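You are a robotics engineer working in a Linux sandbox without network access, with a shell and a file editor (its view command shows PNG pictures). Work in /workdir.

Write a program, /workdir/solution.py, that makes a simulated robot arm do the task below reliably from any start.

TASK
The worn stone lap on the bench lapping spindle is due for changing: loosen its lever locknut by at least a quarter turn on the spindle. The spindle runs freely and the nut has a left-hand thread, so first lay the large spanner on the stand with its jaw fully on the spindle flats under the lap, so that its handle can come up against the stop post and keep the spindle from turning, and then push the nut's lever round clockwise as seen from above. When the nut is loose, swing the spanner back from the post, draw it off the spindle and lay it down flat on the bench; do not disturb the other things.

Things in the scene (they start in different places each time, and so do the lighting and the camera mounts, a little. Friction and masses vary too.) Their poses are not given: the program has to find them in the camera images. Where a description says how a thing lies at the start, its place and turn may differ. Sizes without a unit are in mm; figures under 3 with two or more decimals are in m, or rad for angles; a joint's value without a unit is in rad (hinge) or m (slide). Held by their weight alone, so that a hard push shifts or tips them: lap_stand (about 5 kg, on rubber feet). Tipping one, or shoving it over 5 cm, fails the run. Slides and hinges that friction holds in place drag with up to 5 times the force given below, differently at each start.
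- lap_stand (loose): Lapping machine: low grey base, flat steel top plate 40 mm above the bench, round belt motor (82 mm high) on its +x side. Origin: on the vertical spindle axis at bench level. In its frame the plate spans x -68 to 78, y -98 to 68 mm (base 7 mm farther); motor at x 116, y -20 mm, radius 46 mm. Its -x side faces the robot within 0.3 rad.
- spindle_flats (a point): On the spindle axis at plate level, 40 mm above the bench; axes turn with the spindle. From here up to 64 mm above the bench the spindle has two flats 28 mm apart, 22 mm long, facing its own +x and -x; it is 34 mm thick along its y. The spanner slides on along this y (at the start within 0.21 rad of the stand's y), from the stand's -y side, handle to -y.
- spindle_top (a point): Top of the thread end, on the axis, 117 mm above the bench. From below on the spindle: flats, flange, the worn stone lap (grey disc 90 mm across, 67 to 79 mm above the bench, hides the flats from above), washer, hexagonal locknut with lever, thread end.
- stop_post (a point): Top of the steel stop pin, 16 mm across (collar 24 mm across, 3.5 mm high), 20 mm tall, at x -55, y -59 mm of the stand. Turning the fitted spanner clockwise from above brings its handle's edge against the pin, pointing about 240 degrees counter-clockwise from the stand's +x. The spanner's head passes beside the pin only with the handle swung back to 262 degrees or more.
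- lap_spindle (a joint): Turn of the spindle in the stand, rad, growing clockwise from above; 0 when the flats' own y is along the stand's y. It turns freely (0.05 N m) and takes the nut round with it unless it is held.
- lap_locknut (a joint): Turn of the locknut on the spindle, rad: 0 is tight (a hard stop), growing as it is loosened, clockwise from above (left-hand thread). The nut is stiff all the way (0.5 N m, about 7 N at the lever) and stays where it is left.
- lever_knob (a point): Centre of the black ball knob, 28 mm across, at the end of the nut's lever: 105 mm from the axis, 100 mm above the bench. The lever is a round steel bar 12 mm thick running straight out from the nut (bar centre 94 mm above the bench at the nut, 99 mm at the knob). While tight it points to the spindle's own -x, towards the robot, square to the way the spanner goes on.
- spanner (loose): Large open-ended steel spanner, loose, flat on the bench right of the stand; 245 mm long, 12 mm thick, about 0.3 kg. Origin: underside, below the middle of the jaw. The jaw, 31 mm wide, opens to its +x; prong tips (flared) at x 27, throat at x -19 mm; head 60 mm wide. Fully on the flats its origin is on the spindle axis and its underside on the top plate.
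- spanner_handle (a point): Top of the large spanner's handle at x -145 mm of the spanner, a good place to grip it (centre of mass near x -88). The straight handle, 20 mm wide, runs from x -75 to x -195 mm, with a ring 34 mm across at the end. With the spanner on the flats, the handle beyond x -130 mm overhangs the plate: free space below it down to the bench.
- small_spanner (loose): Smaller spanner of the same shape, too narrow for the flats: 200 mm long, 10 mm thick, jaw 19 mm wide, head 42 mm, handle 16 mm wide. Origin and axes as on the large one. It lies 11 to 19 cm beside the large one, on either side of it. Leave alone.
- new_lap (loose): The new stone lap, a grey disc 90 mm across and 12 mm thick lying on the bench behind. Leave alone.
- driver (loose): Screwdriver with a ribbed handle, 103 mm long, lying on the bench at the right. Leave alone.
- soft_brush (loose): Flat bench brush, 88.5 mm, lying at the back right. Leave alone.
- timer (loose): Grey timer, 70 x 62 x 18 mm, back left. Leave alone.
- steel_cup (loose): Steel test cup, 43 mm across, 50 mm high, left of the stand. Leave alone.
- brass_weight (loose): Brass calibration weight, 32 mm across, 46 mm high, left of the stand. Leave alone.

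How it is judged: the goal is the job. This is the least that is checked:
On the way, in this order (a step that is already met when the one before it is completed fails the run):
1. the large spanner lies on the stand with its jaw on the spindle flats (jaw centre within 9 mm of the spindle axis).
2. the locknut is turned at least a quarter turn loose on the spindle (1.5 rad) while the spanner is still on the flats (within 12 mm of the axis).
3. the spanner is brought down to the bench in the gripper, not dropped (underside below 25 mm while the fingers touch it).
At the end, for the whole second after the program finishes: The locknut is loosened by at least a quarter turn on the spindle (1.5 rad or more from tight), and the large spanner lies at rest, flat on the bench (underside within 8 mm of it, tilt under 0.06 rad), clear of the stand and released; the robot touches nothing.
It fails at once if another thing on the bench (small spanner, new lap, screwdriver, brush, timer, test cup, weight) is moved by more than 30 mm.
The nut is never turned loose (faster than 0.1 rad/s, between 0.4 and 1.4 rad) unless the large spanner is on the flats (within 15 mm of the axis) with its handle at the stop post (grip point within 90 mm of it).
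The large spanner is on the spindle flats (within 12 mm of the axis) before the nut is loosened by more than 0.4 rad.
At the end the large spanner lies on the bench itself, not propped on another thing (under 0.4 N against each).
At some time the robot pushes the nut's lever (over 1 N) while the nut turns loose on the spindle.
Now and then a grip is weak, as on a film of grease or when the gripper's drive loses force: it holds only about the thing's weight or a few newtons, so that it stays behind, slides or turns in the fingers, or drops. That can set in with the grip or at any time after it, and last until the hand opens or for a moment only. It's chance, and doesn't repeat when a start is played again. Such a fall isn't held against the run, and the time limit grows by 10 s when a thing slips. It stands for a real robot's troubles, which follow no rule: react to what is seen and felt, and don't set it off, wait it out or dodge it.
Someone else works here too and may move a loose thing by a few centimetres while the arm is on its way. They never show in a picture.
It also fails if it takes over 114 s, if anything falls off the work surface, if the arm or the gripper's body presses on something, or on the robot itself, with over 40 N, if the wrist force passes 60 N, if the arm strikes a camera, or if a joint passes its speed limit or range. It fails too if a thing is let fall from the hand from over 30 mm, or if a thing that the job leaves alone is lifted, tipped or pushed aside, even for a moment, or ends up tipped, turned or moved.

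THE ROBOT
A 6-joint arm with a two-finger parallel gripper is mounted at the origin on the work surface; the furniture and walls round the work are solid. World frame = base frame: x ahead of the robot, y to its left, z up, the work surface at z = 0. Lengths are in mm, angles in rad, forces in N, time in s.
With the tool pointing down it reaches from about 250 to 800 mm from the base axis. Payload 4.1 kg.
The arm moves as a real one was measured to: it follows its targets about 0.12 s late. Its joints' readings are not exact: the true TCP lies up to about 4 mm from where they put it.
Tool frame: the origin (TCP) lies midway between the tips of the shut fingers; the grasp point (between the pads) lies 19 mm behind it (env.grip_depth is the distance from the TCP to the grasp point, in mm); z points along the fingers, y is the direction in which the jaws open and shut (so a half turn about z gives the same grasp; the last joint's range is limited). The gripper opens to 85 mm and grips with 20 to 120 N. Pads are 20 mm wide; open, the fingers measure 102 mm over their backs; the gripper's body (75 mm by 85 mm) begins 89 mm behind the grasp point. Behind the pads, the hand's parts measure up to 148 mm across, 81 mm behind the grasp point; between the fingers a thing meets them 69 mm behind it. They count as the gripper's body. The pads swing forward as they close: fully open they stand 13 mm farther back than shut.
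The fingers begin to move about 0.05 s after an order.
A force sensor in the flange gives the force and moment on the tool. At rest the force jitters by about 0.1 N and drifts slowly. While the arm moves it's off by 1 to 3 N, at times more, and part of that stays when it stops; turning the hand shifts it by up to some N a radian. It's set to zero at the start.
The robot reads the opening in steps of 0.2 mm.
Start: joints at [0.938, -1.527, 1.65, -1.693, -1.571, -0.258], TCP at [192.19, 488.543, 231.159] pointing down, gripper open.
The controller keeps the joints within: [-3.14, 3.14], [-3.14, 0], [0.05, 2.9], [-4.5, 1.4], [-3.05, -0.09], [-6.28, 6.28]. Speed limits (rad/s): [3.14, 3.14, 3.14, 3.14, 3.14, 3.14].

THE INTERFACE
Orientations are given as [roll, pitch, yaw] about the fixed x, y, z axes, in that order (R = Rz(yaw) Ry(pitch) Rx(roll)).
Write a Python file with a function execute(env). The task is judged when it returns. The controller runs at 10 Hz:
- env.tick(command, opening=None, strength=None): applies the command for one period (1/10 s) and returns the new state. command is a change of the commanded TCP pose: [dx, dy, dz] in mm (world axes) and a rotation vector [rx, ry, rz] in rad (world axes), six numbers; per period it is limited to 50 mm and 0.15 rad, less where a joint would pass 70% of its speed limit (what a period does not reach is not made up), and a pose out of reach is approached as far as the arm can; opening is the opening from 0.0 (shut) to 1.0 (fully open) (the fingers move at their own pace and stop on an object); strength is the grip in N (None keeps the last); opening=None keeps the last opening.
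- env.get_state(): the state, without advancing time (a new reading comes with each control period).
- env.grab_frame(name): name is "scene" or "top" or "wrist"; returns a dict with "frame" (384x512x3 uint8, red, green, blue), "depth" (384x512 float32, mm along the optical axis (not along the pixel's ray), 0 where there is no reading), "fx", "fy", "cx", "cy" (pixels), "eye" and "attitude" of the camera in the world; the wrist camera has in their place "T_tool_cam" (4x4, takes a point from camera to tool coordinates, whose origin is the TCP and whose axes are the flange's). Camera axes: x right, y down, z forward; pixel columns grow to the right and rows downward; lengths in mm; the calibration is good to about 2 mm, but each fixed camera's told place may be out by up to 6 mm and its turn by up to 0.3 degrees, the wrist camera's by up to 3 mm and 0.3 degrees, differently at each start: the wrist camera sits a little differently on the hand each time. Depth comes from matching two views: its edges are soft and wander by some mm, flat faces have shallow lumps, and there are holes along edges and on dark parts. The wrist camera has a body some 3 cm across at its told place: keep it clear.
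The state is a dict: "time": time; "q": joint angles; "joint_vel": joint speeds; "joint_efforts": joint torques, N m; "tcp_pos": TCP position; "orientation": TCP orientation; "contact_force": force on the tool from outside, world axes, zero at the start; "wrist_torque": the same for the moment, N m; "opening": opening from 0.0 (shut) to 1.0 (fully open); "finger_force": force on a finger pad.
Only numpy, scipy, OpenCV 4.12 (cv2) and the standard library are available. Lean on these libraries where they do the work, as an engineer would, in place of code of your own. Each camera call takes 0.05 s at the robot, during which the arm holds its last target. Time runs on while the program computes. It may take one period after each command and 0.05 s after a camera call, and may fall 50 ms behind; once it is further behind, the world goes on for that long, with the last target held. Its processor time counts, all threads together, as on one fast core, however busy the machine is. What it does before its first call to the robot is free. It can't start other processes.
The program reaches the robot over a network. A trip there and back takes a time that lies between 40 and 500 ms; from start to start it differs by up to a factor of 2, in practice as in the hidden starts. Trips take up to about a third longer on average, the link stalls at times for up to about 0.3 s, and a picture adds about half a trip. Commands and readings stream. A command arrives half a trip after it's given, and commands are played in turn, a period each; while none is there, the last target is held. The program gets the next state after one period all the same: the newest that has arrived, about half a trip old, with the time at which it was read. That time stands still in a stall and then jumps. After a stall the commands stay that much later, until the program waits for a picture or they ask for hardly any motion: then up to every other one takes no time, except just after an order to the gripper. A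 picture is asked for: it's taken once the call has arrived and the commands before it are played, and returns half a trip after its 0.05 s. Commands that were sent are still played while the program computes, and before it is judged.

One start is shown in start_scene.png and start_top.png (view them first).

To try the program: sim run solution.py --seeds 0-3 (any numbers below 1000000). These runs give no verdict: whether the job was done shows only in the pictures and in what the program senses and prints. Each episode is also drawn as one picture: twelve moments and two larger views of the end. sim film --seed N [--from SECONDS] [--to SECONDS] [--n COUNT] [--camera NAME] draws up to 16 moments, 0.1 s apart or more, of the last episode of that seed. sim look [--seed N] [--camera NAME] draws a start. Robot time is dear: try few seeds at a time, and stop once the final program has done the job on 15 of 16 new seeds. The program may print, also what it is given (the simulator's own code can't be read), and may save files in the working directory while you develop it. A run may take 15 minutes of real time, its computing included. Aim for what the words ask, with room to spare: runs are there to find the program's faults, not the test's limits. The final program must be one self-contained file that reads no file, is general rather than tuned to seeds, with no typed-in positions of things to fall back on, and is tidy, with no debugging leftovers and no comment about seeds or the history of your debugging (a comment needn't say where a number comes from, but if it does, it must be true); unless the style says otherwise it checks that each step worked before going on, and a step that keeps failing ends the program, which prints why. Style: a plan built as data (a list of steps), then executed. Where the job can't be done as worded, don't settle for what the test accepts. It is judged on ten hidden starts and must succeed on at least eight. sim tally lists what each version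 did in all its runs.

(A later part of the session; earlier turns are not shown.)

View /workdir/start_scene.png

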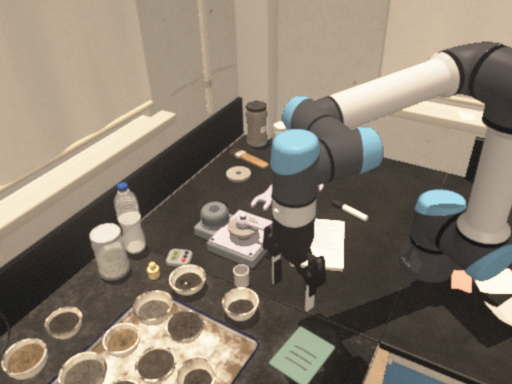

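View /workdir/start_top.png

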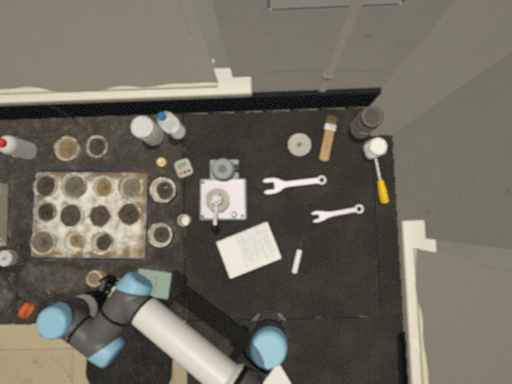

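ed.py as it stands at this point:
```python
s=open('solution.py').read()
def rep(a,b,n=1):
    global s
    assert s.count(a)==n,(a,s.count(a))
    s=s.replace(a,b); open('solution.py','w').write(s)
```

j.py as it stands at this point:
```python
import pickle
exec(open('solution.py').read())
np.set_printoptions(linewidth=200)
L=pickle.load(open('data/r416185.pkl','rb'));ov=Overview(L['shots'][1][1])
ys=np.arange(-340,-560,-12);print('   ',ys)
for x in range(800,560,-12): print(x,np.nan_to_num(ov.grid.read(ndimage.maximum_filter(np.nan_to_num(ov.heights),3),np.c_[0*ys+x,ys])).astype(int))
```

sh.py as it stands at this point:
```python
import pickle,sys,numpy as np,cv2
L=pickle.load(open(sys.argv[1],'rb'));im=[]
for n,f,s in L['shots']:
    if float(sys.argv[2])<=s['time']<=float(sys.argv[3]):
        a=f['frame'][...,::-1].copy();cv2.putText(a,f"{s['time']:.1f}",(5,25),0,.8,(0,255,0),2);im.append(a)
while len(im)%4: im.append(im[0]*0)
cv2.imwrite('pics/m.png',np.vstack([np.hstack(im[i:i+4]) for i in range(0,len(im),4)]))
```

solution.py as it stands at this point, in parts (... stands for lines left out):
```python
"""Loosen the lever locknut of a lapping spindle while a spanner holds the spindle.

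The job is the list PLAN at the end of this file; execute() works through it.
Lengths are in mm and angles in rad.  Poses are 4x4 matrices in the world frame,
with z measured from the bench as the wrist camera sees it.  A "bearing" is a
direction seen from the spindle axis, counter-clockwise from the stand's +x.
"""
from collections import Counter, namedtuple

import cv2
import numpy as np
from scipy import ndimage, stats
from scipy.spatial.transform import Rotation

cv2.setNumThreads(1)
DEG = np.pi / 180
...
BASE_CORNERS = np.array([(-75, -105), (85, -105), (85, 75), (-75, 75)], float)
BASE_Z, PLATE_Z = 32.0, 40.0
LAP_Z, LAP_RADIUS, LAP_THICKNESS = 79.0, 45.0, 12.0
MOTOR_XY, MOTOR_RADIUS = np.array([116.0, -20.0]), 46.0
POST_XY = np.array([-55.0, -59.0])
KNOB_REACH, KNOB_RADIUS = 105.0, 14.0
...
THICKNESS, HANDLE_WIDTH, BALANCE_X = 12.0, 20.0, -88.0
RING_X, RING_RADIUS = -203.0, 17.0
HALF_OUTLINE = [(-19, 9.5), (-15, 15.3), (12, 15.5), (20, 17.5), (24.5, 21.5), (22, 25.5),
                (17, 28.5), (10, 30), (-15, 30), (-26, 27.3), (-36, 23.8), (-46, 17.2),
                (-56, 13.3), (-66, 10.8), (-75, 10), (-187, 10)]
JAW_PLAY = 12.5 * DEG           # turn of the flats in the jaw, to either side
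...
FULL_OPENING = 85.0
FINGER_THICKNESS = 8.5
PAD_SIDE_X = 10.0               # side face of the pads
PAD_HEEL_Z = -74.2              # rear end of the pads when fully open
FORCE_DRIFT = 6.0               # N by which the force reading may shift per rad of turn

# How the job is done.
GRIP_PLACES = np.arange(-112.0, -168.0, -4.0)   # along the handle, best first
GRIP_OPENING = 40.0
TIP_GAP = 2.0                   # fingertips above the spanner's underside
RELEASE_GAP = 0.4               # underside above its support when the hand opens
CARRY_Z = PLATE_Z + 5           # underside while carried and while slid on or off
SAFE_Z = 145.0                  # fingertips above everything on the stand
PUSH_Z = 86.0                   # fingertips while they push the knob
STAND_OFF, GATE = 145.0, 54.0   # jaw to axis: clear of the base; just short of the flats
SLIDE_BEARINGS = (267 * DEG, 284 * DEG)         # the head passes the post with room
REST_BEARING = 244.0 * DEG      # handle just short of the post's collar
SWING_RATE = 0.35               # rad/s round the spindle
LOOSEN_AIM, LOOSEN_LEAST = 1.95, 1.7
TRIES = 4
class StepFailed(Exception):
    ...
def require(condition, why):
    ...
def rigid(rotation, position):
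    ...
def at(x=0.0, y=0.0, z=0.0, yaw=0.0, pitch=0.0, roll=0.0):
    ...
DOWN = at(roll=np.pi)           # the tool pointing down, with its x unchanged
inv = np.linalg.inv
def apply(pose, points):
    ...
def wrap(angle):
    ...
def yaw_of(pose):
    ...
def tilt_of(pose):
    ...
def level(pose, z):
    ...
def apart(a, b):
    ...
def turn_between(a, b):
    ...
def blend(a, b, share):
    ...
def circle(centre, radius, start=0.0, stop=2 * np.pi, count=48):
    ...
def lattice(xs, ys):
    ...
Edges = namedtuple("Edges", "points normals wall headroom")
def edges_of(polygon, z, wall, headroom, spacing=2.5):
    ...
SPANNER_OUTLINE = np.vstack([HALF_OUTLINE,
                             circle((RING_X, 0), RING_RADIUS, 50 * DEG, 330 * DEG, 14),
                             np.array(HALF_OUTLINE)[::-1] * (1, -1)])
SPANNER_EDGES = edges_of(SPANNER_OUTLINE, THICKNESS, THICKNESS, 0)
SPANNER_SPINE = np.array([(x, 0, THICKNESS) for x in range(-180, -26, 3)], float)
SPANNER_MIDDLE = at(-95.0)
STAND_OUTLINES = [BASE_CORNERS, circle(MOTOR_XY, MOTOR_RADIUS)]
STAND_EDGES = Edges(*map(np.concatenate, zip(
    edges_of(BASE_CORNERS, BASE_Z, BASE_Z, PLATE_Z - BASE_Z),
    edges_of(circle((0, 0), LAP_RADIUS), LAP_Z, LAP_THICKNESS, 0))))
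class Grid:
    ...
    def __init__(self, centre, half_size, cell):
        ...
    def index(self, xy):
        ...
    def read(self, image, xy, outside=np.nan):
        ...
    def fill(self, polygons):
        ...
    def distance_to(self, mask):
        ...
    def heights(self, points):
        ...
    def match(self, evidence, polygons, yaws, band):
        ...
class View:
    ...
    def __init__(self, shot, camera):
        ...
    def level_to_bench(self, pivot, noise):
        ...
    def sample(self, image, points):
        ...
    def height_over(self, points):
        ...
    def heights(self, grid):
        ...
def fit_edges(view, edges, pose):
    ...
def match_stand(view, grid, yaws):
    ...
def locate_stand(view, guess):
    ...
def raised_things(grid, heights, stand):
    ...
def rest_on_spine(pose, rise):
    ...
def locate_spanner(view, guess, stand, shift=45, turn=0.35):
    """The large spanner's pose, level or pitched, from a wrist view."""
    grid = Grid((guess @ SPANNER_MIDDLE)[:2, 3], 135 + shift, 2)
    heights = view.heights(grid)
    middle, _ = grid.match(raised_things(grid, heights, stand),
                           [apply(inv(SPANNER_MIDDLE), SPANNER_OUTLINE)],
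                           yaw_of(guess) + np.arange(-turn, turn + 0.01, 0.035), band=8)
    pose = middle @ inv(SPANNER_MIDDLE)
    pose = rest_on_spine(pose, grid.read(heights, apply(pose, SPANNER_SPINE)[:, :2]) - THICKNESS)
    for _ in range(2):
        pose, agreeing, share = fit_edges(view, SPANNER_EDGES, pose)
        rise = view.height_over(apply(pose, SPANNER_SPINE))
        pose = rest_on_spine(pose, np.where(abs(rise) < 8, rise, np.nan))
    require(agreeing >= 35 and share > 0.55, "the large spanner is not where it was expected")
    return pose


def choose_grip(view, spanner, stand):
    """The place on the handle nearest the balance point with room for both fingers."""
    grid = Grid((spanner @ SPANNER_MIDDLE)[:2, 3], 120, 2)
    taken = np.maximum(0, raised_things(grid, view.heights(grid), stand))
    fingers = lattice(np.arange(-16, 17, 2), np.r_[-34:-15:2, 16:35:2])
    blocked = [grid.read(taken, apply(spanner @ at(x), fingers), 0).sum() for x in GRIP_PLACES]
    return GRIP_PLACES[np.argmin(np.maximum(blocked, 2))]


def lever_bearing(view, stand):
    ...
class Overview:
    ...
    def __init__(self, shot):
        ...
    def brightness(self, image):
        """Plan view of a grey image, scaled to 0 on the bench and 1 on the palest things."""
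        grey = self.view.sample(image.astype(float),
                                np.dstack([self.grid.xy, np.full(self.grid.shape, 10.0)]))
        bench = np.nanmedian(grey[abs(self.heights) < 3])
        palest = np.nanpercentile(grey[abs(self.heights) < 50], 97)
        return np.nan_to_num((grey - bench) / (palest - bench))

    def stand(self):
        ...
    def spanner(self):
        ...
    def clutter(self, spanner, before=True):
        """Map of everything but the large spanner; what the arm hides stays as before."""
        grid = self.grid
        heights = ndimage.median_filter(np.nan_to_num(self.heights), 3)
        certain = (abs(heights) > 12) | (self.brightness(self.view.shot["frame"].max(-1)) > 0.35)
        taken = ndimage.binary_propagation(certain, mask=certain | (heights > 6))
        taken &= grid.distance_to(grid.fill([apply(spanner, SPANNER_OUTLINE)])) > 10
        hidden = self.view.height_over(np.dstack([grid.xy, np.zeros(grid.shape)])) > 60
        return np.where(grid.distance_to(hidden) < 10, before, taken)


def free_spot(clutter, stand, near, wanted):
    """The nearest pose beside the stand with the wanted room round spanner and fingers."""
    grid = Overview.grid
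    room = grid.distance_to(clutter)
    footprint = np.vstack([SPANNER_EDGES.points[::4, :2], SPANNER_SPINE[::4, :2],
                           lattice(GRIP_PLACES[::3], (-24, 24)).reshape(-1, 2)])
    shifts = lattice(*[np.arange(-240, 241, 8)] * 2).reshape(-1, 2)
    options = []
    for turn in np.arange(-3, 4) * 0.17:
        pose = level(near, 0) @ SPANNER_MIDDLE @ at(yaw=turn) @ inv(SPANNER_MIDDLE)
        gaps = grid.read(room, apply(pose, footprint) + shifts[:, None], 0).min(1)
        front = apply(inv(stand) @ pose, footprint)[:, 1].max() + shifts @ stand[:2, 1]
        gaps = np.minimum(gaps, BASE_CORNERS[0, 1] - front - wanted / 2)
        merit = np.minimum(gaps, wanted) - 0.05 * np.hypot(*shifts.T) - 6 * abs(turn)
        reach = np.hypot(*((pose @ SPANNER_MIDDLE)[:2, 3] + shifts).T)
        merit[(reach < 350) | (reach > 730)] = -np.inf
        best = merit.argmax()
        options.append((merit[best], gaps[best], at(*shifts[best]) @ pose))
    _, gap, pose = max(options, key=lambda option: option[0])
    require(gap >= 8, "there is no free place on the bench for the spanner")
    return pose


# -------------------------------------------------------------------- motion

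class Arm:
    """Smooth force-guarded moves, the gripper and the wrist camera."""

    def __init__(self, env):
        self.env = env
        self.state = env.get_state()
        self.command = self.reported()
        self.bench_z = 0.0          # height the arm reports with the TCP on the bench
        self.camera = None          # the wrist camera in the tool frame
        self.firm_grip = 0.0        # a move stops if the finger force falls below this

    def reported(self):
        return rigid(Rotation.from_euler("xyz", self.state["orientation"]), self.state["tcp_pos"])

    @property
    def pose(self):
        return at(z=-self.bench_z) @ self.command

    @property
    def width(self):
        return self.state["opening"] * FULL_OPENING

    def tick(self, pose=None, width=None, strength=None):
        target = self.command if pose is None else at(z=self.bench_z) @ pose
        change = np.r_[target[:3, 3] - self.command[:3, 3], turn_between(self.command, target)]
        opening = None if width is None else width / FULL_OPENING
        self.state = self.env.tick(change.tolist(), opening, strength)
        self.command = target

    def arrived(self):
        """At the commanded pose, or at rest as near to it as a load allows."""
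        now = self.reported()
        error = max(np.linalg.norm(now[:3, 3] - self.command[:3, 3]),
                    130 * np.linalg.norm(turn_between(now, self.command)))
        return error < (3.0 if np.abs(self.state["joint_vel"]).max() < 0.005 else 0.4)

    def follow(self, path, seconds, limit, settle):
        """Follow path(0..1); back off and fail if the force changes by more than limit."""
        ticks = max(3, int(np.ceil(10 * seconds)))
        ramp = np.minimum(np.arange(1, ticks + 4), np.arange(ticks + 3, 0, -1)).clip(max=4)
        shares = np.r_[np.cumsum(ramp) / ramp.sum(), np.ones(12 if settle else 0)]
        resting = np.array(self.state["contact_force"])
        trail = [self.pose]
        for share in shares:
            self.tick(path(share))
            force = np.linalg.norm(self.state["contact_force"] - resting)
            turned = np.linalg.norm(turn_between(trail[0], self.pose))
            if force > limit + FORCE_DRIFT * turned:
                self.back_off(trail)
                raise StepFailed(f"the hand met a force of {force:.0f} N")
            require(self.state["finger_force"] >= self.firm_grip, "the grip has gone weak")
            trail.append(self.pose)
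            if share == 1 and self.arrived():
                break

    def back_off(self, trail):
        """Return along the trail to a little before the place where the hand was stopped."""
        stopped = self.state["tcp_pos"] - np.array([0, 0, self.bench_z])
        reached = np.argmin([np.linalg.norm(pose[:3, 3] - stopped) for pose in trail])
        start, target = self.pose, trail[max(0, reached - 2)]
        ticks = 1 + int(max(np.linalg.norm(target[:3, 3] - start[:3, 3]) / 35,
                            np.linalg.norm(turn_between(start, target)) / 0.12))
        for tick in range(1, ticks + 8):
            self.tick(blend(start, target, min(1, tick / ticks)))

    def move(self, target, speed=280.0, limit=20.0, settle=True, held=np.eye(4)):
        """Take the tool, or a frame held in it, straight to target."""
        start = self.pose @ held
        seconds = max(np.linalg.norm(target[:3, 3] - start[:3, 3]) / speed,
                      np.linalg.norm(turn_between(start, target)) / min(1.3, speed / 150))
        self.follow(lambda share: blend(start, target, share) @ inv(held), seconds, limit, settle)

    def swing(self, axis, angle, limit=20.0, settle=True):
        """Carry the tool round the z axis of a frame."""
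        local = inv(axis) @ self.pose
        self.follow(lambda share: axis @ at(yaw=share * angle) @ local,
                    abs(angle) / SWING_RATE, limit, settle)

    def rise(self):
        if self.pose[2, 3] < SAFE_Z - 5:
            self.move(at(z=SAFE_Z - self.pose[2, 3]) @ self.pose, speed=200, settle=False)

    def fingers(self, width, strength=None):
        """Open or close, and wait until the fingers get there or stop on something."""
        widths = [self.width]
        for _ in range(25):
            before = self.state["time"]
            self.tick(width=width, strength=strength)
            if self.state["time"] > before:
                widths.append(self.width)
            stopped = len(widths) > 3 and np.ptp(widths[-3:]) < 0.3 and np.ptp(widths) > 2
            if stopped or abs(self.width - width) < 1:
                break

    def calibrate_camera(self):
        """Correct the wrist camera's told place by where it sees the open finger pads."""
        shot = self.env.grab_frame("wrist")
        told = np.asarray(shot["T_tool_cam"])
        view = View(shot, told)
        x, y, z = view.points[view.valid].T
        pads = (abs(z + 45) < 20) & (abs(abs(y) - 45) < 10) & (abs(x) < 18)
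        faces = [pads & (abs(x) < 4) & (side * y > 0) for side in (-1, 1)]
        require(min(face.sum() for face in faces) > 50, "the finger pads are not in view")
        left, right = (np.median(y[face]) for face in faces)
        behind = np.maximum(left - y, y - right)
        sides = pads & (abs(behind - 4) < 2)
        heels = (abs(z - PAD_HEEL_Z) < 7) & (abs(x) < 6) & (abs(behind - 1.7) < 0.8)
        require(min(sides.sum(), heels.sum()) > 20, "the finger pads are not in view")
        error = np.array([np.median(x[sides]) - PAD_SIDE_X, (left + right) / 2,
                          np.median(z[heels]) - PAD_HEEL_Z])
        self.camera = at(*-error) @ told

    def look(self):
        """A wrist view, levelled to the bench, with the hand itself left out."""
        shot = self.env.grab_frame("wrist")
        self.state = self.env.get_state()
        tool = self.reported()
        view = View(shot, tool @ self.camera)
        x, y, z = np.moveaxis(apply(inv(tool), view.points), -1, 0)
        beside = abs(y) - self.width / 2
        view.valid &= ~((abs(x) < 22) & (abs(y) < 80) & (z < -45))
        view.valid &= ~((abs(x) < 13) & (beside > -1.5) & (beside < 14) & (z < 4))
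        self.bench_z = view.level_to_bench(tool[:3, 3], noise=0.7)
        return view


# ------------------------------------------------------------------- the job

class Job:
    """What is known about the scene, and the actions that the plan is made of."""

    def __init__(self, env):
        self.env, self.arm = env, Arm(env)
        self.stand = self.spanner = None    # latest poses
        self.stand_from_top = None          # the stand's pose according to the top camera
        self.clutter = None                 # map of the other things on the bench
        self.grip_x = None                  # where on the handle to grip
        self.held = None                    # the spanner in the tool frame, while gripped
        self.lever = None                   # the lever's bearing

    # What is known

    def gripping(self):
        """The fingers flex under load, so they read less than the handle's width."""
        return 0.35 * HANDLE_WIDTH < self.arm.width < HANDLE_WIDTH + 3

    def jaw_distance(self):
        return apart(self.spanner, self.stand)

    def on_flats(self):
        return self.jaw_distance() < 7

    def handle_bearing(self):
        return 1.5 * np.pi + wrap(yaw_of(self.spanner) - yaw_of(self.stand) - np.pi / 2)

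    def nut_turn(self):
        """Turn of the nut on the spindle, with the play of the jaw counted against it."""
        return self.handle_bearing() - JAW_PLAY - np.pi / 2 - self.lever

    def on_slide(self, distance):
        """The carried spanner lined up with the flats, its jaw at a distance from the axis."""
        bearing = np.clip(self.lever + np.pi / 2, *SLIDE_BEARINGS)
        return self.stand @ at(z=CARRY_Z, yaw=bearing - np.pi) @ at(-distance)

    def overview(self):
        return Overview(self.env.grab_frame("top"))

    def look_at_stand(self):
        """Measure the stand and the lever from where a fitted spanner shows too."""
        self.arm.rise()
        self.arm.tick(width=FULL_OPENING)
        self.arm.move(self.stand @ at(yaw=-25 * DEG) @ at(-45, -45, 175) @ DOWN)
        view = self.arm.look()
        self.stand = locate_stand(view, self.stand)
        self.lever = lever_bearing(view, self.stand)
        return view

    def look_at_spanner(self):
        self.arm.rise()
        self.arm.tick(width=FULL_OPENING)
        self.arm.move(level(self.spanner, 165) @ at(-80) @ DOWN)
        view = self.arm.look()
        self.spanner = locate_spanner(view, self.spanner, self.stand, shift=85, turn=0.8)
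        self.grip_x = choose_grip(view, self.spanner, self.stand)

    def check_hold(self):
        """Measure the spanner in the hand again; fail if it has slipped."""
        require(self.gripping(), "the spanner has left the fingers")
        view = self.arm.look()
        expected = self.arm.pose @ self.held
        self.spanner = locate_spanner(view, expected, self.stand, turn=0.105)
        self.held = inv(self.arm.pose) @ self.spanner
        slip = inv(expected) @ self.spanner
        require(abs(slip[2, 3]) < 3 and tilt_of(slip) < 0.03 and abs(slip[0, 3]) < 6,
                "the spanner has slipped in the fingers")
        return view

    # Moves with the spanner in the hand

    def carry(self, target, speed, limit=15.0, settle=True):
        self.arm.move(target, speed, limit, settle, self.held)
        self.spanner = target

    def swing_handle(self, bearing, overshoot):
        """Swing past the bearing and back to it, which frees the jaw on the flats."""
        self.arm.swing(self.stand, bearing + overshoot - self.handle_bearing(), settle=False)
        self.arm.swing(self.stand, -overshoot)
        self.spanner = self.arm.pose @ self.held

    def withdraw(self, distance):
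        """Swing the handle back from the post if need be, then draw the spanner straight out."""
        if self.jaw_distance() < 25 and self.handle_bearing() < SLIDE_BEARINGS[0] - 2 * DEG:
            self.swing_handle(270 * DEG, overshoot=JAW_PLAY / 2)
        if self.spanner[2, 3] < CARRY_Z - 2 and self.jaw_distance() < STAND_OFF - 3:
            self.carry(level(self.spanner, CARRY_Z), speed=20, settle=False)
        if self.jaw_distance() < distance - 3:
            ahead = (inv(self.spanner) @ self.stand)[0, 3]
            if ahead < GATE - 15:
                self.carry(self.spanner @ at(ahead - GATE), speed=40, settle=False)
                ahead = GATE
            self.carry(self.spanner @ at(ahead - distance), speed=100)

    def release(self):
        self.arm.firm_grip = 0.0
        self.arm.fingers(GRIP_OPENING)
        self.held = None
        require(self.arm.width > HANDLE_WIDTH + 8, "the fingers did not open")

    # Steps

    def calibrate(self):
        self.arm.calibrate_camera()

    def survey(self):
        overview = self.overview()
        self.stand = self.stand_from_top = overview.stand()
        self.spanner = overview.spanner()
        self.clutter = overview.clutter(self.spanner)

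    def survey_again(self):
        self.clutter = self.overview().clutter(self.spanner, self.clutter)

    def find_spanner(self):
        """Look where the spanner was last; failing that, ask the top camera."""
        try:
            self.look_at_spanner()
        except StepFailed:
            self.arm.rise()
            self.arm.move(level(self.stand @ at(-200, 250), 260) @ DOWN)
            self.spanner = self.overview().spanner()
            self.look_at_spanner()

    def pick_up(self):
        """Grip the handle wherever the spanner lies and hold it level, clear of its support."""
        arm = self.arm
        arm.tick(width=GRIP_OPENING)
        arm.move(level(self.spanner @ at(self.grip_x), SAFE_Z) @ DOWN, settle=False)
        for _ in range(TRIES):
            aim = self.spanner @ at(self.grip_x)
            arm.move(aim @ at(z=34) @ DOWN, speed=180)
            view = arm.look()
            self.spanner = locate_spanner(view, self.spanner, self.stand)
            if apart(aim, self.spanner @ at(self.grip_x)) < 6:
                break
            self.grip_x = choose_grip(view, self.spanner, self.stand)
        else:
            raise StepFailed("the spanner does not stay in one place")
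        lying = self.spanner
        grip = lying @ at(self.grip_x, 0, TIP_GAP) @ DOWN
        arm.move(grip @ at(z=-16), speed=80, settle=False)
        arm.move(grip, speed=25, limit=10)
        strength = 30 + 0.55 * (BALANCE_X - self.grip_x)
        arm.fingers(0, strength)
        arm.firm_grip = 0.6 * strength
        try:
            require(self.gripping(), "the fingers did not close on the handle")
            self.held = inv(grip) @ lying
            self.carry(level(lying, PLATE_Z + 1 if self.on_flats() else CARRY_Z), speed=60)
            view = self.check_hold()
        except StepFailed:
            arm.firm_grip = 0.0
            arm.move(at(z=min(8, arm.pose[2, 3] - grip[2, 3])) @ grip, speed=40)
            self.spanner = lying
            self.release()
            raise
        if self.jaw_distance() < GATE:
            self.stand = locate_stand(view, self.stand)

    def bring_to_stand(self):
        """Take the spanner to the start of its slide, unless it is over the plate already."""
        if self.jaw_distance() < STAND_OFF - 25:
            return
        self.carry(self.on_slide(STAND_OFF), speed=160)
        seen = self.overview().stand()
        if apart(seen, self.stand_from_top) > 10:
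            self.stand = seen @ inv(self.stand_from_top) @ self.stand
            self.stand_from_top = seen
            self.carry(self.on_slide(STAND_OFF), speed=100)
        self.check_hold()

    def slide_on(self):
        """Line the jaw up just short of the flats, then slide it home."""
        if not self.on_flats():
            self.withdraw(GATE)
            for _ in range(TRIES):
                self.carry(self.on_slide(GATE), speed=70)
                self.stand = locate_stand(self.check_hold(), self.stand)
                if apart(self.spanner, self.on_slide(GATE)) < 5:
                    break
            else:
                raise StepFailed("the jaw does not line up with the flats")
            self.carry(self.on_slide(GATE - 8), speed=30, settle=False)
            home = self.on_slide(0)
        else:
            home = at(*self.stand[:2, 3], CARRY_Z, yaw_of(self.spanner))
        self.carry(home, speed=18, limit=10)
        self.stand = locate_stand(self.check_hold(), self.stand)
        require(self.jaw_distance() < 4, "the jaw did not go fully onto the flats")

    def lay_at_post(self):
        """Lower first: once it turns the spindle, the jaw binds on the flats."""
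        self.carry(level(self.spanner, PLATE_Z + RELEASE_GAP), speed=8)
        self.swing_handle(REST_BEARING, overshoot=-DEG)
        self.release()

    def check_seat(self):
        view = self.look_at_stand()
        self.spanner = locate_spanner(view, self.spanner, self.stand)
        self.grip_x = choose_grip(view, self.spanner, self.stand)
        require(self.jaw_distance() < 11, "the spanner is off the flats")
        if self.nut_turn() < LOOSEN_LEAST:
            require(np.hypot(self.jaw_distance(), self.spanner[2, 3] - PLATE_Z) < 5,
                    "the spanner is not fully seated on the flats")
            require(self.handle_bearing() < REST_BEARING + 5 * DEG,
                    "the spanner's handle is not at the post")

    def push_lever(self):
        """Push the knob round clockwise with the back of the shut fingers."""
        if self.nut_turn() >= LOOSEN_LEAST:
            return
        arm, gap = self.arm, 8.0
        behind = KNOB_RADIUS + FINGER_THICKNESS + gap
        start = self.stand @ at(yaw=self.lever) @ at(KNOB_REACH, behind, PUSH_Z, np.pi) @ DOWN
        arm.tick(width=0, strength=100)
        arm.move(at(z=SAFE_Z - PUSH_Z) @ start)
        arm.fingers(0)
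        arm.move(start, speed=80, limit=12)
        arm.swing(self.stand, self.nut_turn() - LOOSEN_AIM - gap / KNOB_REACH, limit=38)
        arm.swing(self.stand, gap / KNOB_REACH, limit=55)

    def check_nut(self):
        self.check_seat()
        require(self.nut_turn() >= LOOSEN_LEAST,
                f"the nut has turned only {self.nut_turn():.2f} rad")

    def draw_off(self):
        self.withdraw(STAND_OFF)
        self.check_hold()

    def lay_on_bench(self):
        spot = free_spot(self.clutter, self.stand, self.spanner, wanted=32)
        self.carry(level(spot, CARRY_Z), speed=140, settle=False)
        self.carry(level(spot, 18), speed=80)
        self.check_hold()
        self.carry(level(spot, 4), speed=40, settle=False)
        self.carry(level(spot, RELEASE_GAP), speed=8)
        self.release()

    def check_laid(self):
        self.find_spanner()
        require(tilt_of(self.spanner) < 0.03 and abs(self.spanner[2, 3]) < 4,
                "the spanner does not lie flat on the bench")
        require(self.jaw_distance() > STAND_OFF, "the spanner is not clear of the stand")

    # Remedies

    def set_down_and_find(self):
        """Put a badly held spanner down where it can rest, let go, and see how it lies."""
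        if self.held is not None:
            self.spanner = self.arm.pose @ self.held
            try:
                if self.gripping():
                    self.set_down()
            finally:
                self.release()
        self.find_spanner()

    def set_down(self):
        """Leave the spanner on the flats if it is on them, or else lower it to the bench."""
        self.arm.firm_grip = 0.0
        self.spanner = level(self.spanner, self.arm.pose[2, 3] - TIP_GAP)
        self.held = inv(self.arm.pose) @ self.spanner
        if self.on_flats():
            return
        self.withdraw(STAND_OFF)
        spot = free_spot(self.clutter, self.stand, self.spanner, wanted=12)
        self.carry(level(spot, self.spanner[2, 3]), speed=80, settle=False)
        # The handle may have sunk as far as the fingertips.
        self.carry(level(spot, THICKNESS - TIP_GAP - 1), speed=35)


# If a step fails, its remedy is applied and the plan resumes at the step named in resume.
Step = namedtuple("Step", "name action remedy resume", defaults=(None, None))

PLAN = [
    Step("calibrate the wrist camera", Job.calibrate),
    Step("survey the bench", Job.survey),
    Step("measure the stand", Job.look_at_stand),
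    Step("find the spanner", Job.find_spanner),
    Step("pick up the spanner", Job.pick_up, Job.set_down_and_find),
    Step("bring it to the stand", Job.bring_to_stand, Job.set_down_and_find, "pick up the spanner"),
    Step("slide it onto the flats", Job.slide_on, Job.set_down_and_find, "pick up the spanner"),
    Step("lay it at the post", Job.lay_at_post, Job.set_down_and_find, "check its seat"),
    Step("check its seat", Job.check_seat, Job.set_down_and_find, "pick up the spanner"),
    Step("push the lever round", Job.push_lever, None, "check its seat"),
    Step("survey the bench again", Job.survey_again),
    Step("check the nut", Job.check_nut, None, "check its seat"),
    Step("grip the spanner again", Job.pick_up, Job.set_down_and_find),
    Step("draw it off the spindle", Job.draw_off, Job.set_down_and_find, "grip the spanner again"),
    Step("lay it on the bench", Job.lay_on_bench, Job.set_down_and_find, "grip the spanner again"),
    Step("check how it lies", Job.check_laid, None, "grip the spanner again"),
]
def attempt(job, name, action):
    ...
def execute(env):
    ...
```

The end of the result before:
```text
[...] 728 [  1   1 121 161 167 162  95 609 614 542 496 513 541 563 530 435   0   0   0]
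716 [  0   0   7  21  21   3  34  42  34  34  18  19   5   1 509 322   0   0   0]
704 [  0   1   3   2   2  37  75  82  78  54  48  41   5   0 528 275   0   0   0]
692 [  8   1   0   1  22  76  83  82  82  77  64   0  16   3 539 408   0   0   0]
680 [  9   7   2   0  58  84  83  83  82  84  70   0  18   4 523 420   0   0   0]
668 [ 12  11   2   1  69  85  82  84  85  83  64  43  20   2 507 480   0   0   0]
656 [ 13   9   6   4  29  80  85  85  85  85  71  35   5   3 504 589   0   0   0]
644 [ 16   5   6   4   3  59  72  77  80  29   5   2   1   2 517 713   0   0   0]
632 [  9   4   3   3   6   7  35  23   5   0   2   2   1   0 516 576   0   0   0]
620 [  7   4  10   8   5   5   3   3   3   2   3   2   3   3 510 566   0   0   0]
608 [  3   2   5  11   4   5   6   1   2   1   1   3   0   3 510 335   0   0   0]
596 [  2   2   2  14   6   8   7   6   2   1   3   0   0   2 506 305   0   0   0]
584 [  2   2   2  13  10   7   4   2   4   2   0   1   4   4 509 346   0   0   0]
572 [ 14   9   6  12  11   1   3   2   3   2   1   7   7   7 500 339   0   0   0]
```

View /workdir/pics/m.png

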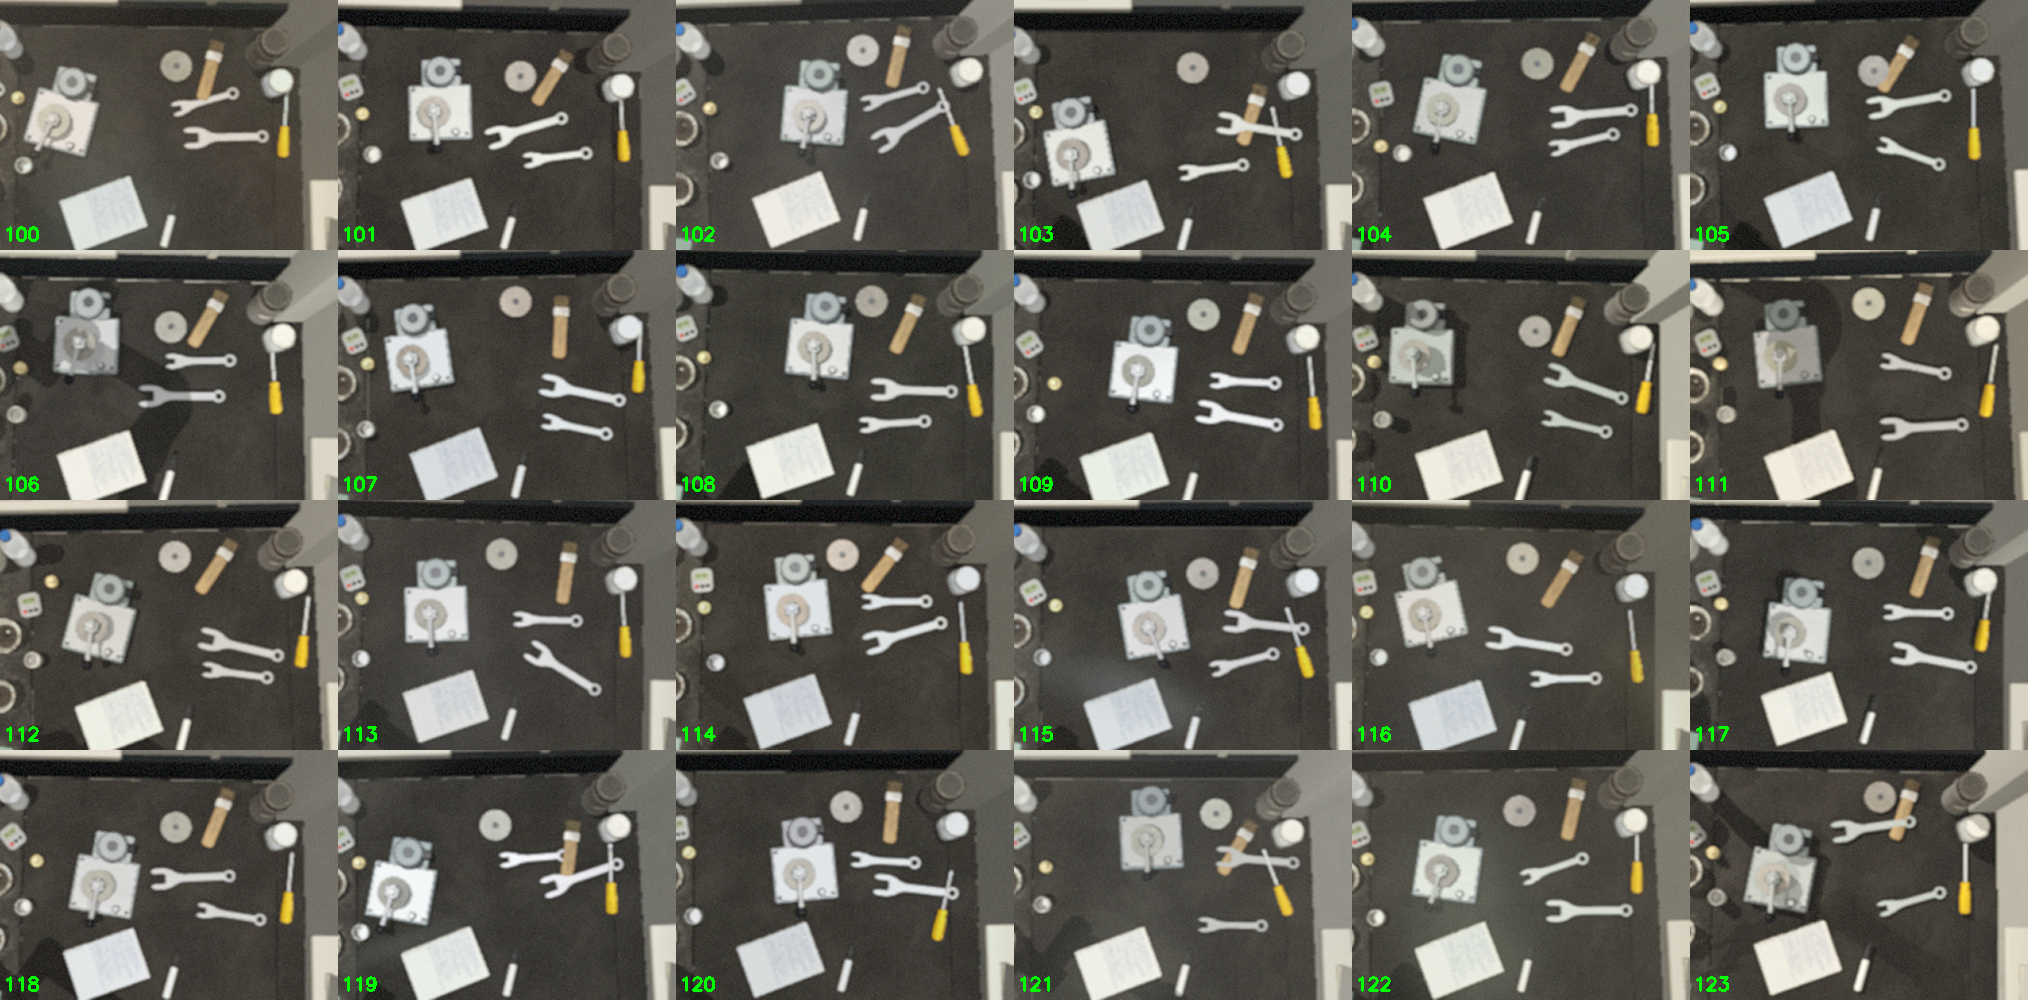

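```bash
cd /workdir; python3 - <<'E'
from ed import rep
rep('''scaled to 0 on the bench and 1 on the palest things."""''','''0 on the bench and 1 on pale things, lit or in shadow."""''')
rep('''        return np.nan_to_num((grey - bench) / (palest - bench))
''','''        grey = np.nan_to_num(grey, nan=bench)
        dark = np.minimum(ndimage.median_filter(grey, 15), 1.25 * bench)
        contrast = np.maximum(ndimage.maximum_filter(grey, 5) - dark, 0.45 * (palest - bench))
        return (grey - dark) / contrast
''')
rep('max(-1)) > 0.35)','max(-1)) > 0.45)')
rep('''GRIP_PLACES = np.arange(-112.0, -168.0, -4.0)   # along the handle, best first
''','''GRIP_PLACES = np.arange(-112.0, -141.0, -4.0)   # along the handle, best first
CARRY_PLACES = np.arange(-108.0, -75.0, 4.0)    # good for carrying, but too near the post
''')
rep('''    """The place on the handle nearest the balance point with room for both fingers."""
''','''    """The best place on the handle that has room for both fingers."""
    if apart(spanner, stand) < STAND_OFF:
        return GRIP_PLACES[0]
    places = np.r_[GRIP_PLACES, CARRY_PLACES]
''')
rep('np.arange(-16, 17, 2), np.r_[-34:-15:2, 16:35:2]','np.arange(-14, 15, 2), np.r_[-32:-15:2, 16:33:2]')
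rep('''for x in GRIP_PLACES]
    return GRIP_PLACES[''','''for x in places]
    return places[''')
rep('30 + 0.55 * (BALANCE_X - self.grip_x)','35 + 0.45 * abs(BALANCE_X - self.grip_x)')
rep('''    def slide_on(self):''','''    def shift_grip(self):
        """If other things forced a grip near the head, lay the spanner down and grip afresh."""
        if self.grip_x in CARRY_PLACES:
            self.lay_on_bench()
            self.grip_x = GRIP_PLACES[0]
            self.pick_up()
            self.bring_to_stand()

    def slide_on(self):''')
rep('''    Step("slide it onto''','''    Step("shift the grip", Job.shift_grip, Job.set_down_and_find, "pick up the spanner"),
    Step("slide it onto''')
rep('''        arm.move(level(self.spanner @ at(self.grip_x), SAFE_Z) @ DOWN, settle=False)
''','''        above = level(self.spanner @ at(self.grip_x), SAFE_Z) @ DOWN
        if apart(arm.pose, above) > 45 or np.linalg.norm(turn_between(arm.pose, above)) > 0.3:
            arm.move(above, settle=False)
''')
# grip watch
rep('''        self.firm_grip = 0.0        # a move stops if the finger force falls below this
''','''        self.firm_grip = None       # while carrying: least finger force with which to go on
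''')
rep('''            require(self.state["finger_force"] >= self.firm_grip, "the grip has gone weak")
''','''            if self.firm_grip is not None:
                require(self.gripping(), "the spanner has left the fingers")
                require(self.state["finger_force"] >= self.firm_grip, "the grip has gone weak")
''')
rep('''    def gripping(self):
        """The fingers flex under load, so they read less than the handle's width."""
        return 0.35 * HANDLE_WIDTH < self.arm.width < HANDLE_WIDTH + 3

''','')
rep('''    def tick(self, pose''','''    def gripping(self):
        """The fingers flex under load, so they read less than the handle's width."""
        return 0.35 * HANDLE_WIDTH < self.width < HANDLE_WIDTH + 3

    def tick(self, pose''')
rep('''slipped."""
        require(self.gripping()''','''slipped."""
        require(self.arm.gripping()''')
rep('require(self.gripping(), "the fingers did','require(arm.gripping(), "the fingers did')
rep('''            arm.move(at(z=min(8, arm.pose[2, 3] - grip[2, 3])) @ grip, speed=40)
''','''            with suppress(StepFailed):
                arm.move(at(z=min(SUNK_Z, arm.pose[2, 3] - grip[2, 3])) @ grip, speed=40)
''')
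rep('''        self.arm.firm_grip = 0.0
        self.arm.fingers(GRIP''','''        self.arm.firm_grip = None
        self.arm.fingers(GRIP''')
rep('''            self.spanner = self.arm.pose @ self.held
            try:
                if self.gripping():
                    self.set_down()
            finally:
                self.release()
''','''            with suppress(StepFailed):      # it may slip out, or be blocked, on the way
                self.set_down()
            self.spanner = self.arm.pose @ self.held
            self.release()
''')
rep('level(self.spanner, self.arm.pose[2, 3] - TIP_GAP)','level(self.arm.pose @ self.held, self.arm.pose[2, 3] - TIP_GAP)')
rep('''        if self.on_flats():
            return
''','''        if self.on_flats() or not self.arm.gripping():
            return
''')
rep('''        # The handle may have sunk as far as the fingertips.
        self.carry(level(spot, THICKNESS - TIP_GAP - 1), speed=35)''','''        self.carry(level(spot, SUNK_Z), speed=35)''')
rep('''CARRY_Z = P''','''SUNK_Z = 11.0                   # the same if the handle may have sunk to the fingertips
CARRY_Z = P''')
rep('from collections import Counter, namedtuple\n','from collections import Counter, namedtuple\nfrom contextlib import suppress\n')
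rep('''        self.arm.move(level(self.spanner, 165) @ at(-80) @ DOWN)
        view = self.arm.look()
        self.spanner = locate_spanner(view, self.spanner, self.stand, shift=85, turn=0.8)
''','''        for _ in range(2):
            guess = self.spanner
            self.arm.move(level(guess, 165) @ at(-80) @ DOWN)
            view = self.arm.look()
            self.spanner = locate_spanner(view, guess, self.stand, shift=85, turn=0.8)
            if apart(self.spanner, guess) < 45:
                break
''')
E
cat > k.py <<'E'
import pickle,time
exec(open('solution.py').read())
L=pickle.load(open('data/r416185.pkl','rb'));sh=dict(L['shots'][1][1]);out=[]
m=Grid.match
def mm(s,*a,**k):
    r=m(s,*a,**k);print(round(r[1],2),end=' ');return r
Grid.match=mm
for l in open('l.txt'):
    sh['frame']=cv2.imread(l.strip())[...,::-1];ov=Overview(sh);P=ov.spanner()
    t=time.time();b=ov.brightness(sh['frame'].max(-1));t=time.time()-t
    im=np.dstack([(b>.45)*200]*3).astype('u1');im[ov.grid.fill([apply(P,SPANNER_OUTLINE)]),1]=255;im[ov.grid.fill([apply(P,SPANNER_OUTLINE)]),0]=0
    out.append(cv2.resize(im.T[::-1,::-1][50:180,90:],None,fx=2,fy=2,interpolation=0))
print(t);cv2.imwrite('pics/m.png',np.vstack([np.hstack(out[i:i+6]) for i in range(0,24,6)]))
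E
python3 k.py
```

View /workdir/pics/m.png

```text
0.62 
Traceback (most recent call last):
  File "/workdir/k.py", line 12, in <module>
    out.append(cv2.resize(im.T[::-1,::-1][50:180,90:],None,fx=2,fy=2,interpolation=0))
               ~~~~~~~~~~^^^^^^^^^^^^^^^^^^^^^^^^^^^^^^^^^^^^^^^^^^^^^^^^^^^^^^^^^^^^
cv2.error: OpenCV(4.12.0) /io/opencv/modules/imgproc/src/resize.cpp:4208: error: (-215:Assertion failed) !ssize.empty() in function 'resize'
```

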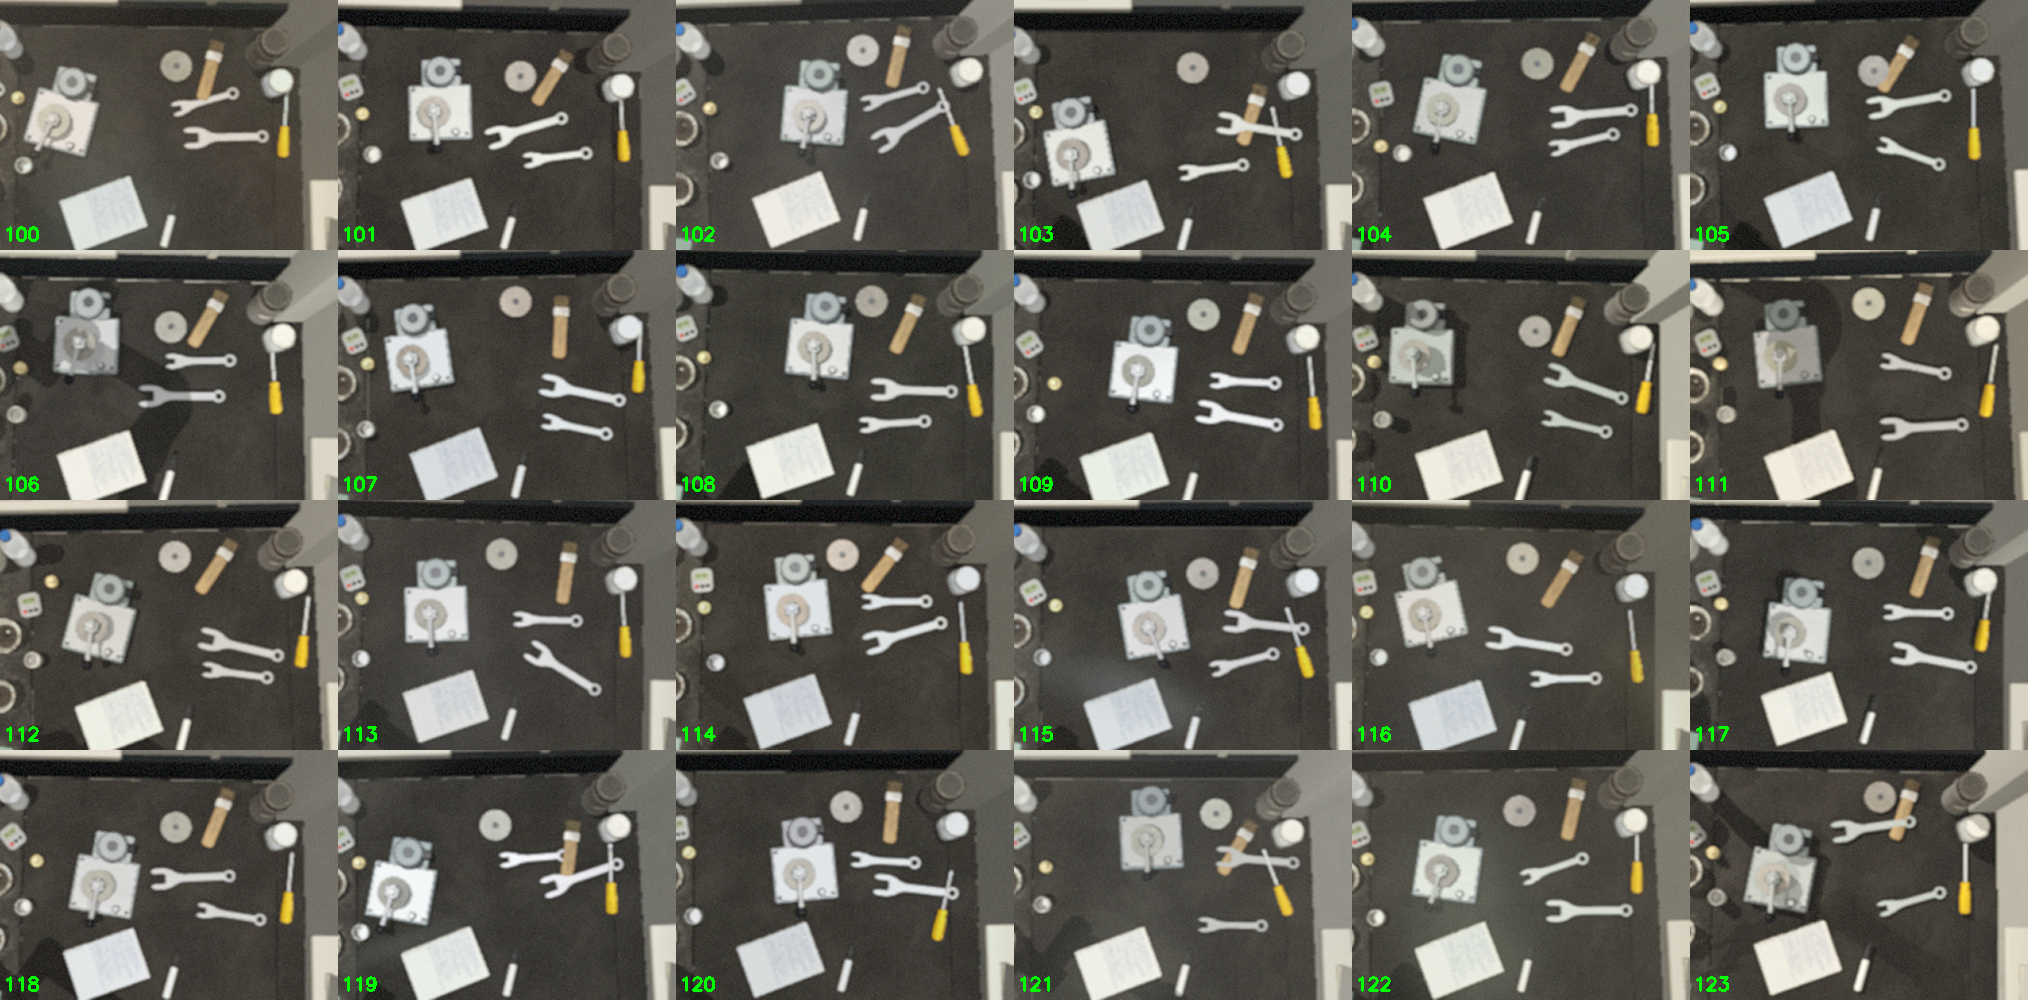

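```bash
cd /workdir; sed -i 's/im.T\[/im.transpose(1,0,2)[/' k.py; python3 - <<'E'
from ed import rep
rep('ndimage.median_filter(grey, 15)','cv2.medianBlur(grey.astype(np.uint8), 15)')
E
python3 k.py
```

View /workdir/pics/m.png

```text
0.62 0.81 0.73 0.56 0.68 0.77 0.72 0.66 0.62 0.72 0.65 0.66 0.69 0.71 0.73 0.6 0.62 0.73 0.8 0.61 0.71 0.55 0.68 0.58 0.014642953872680664
```

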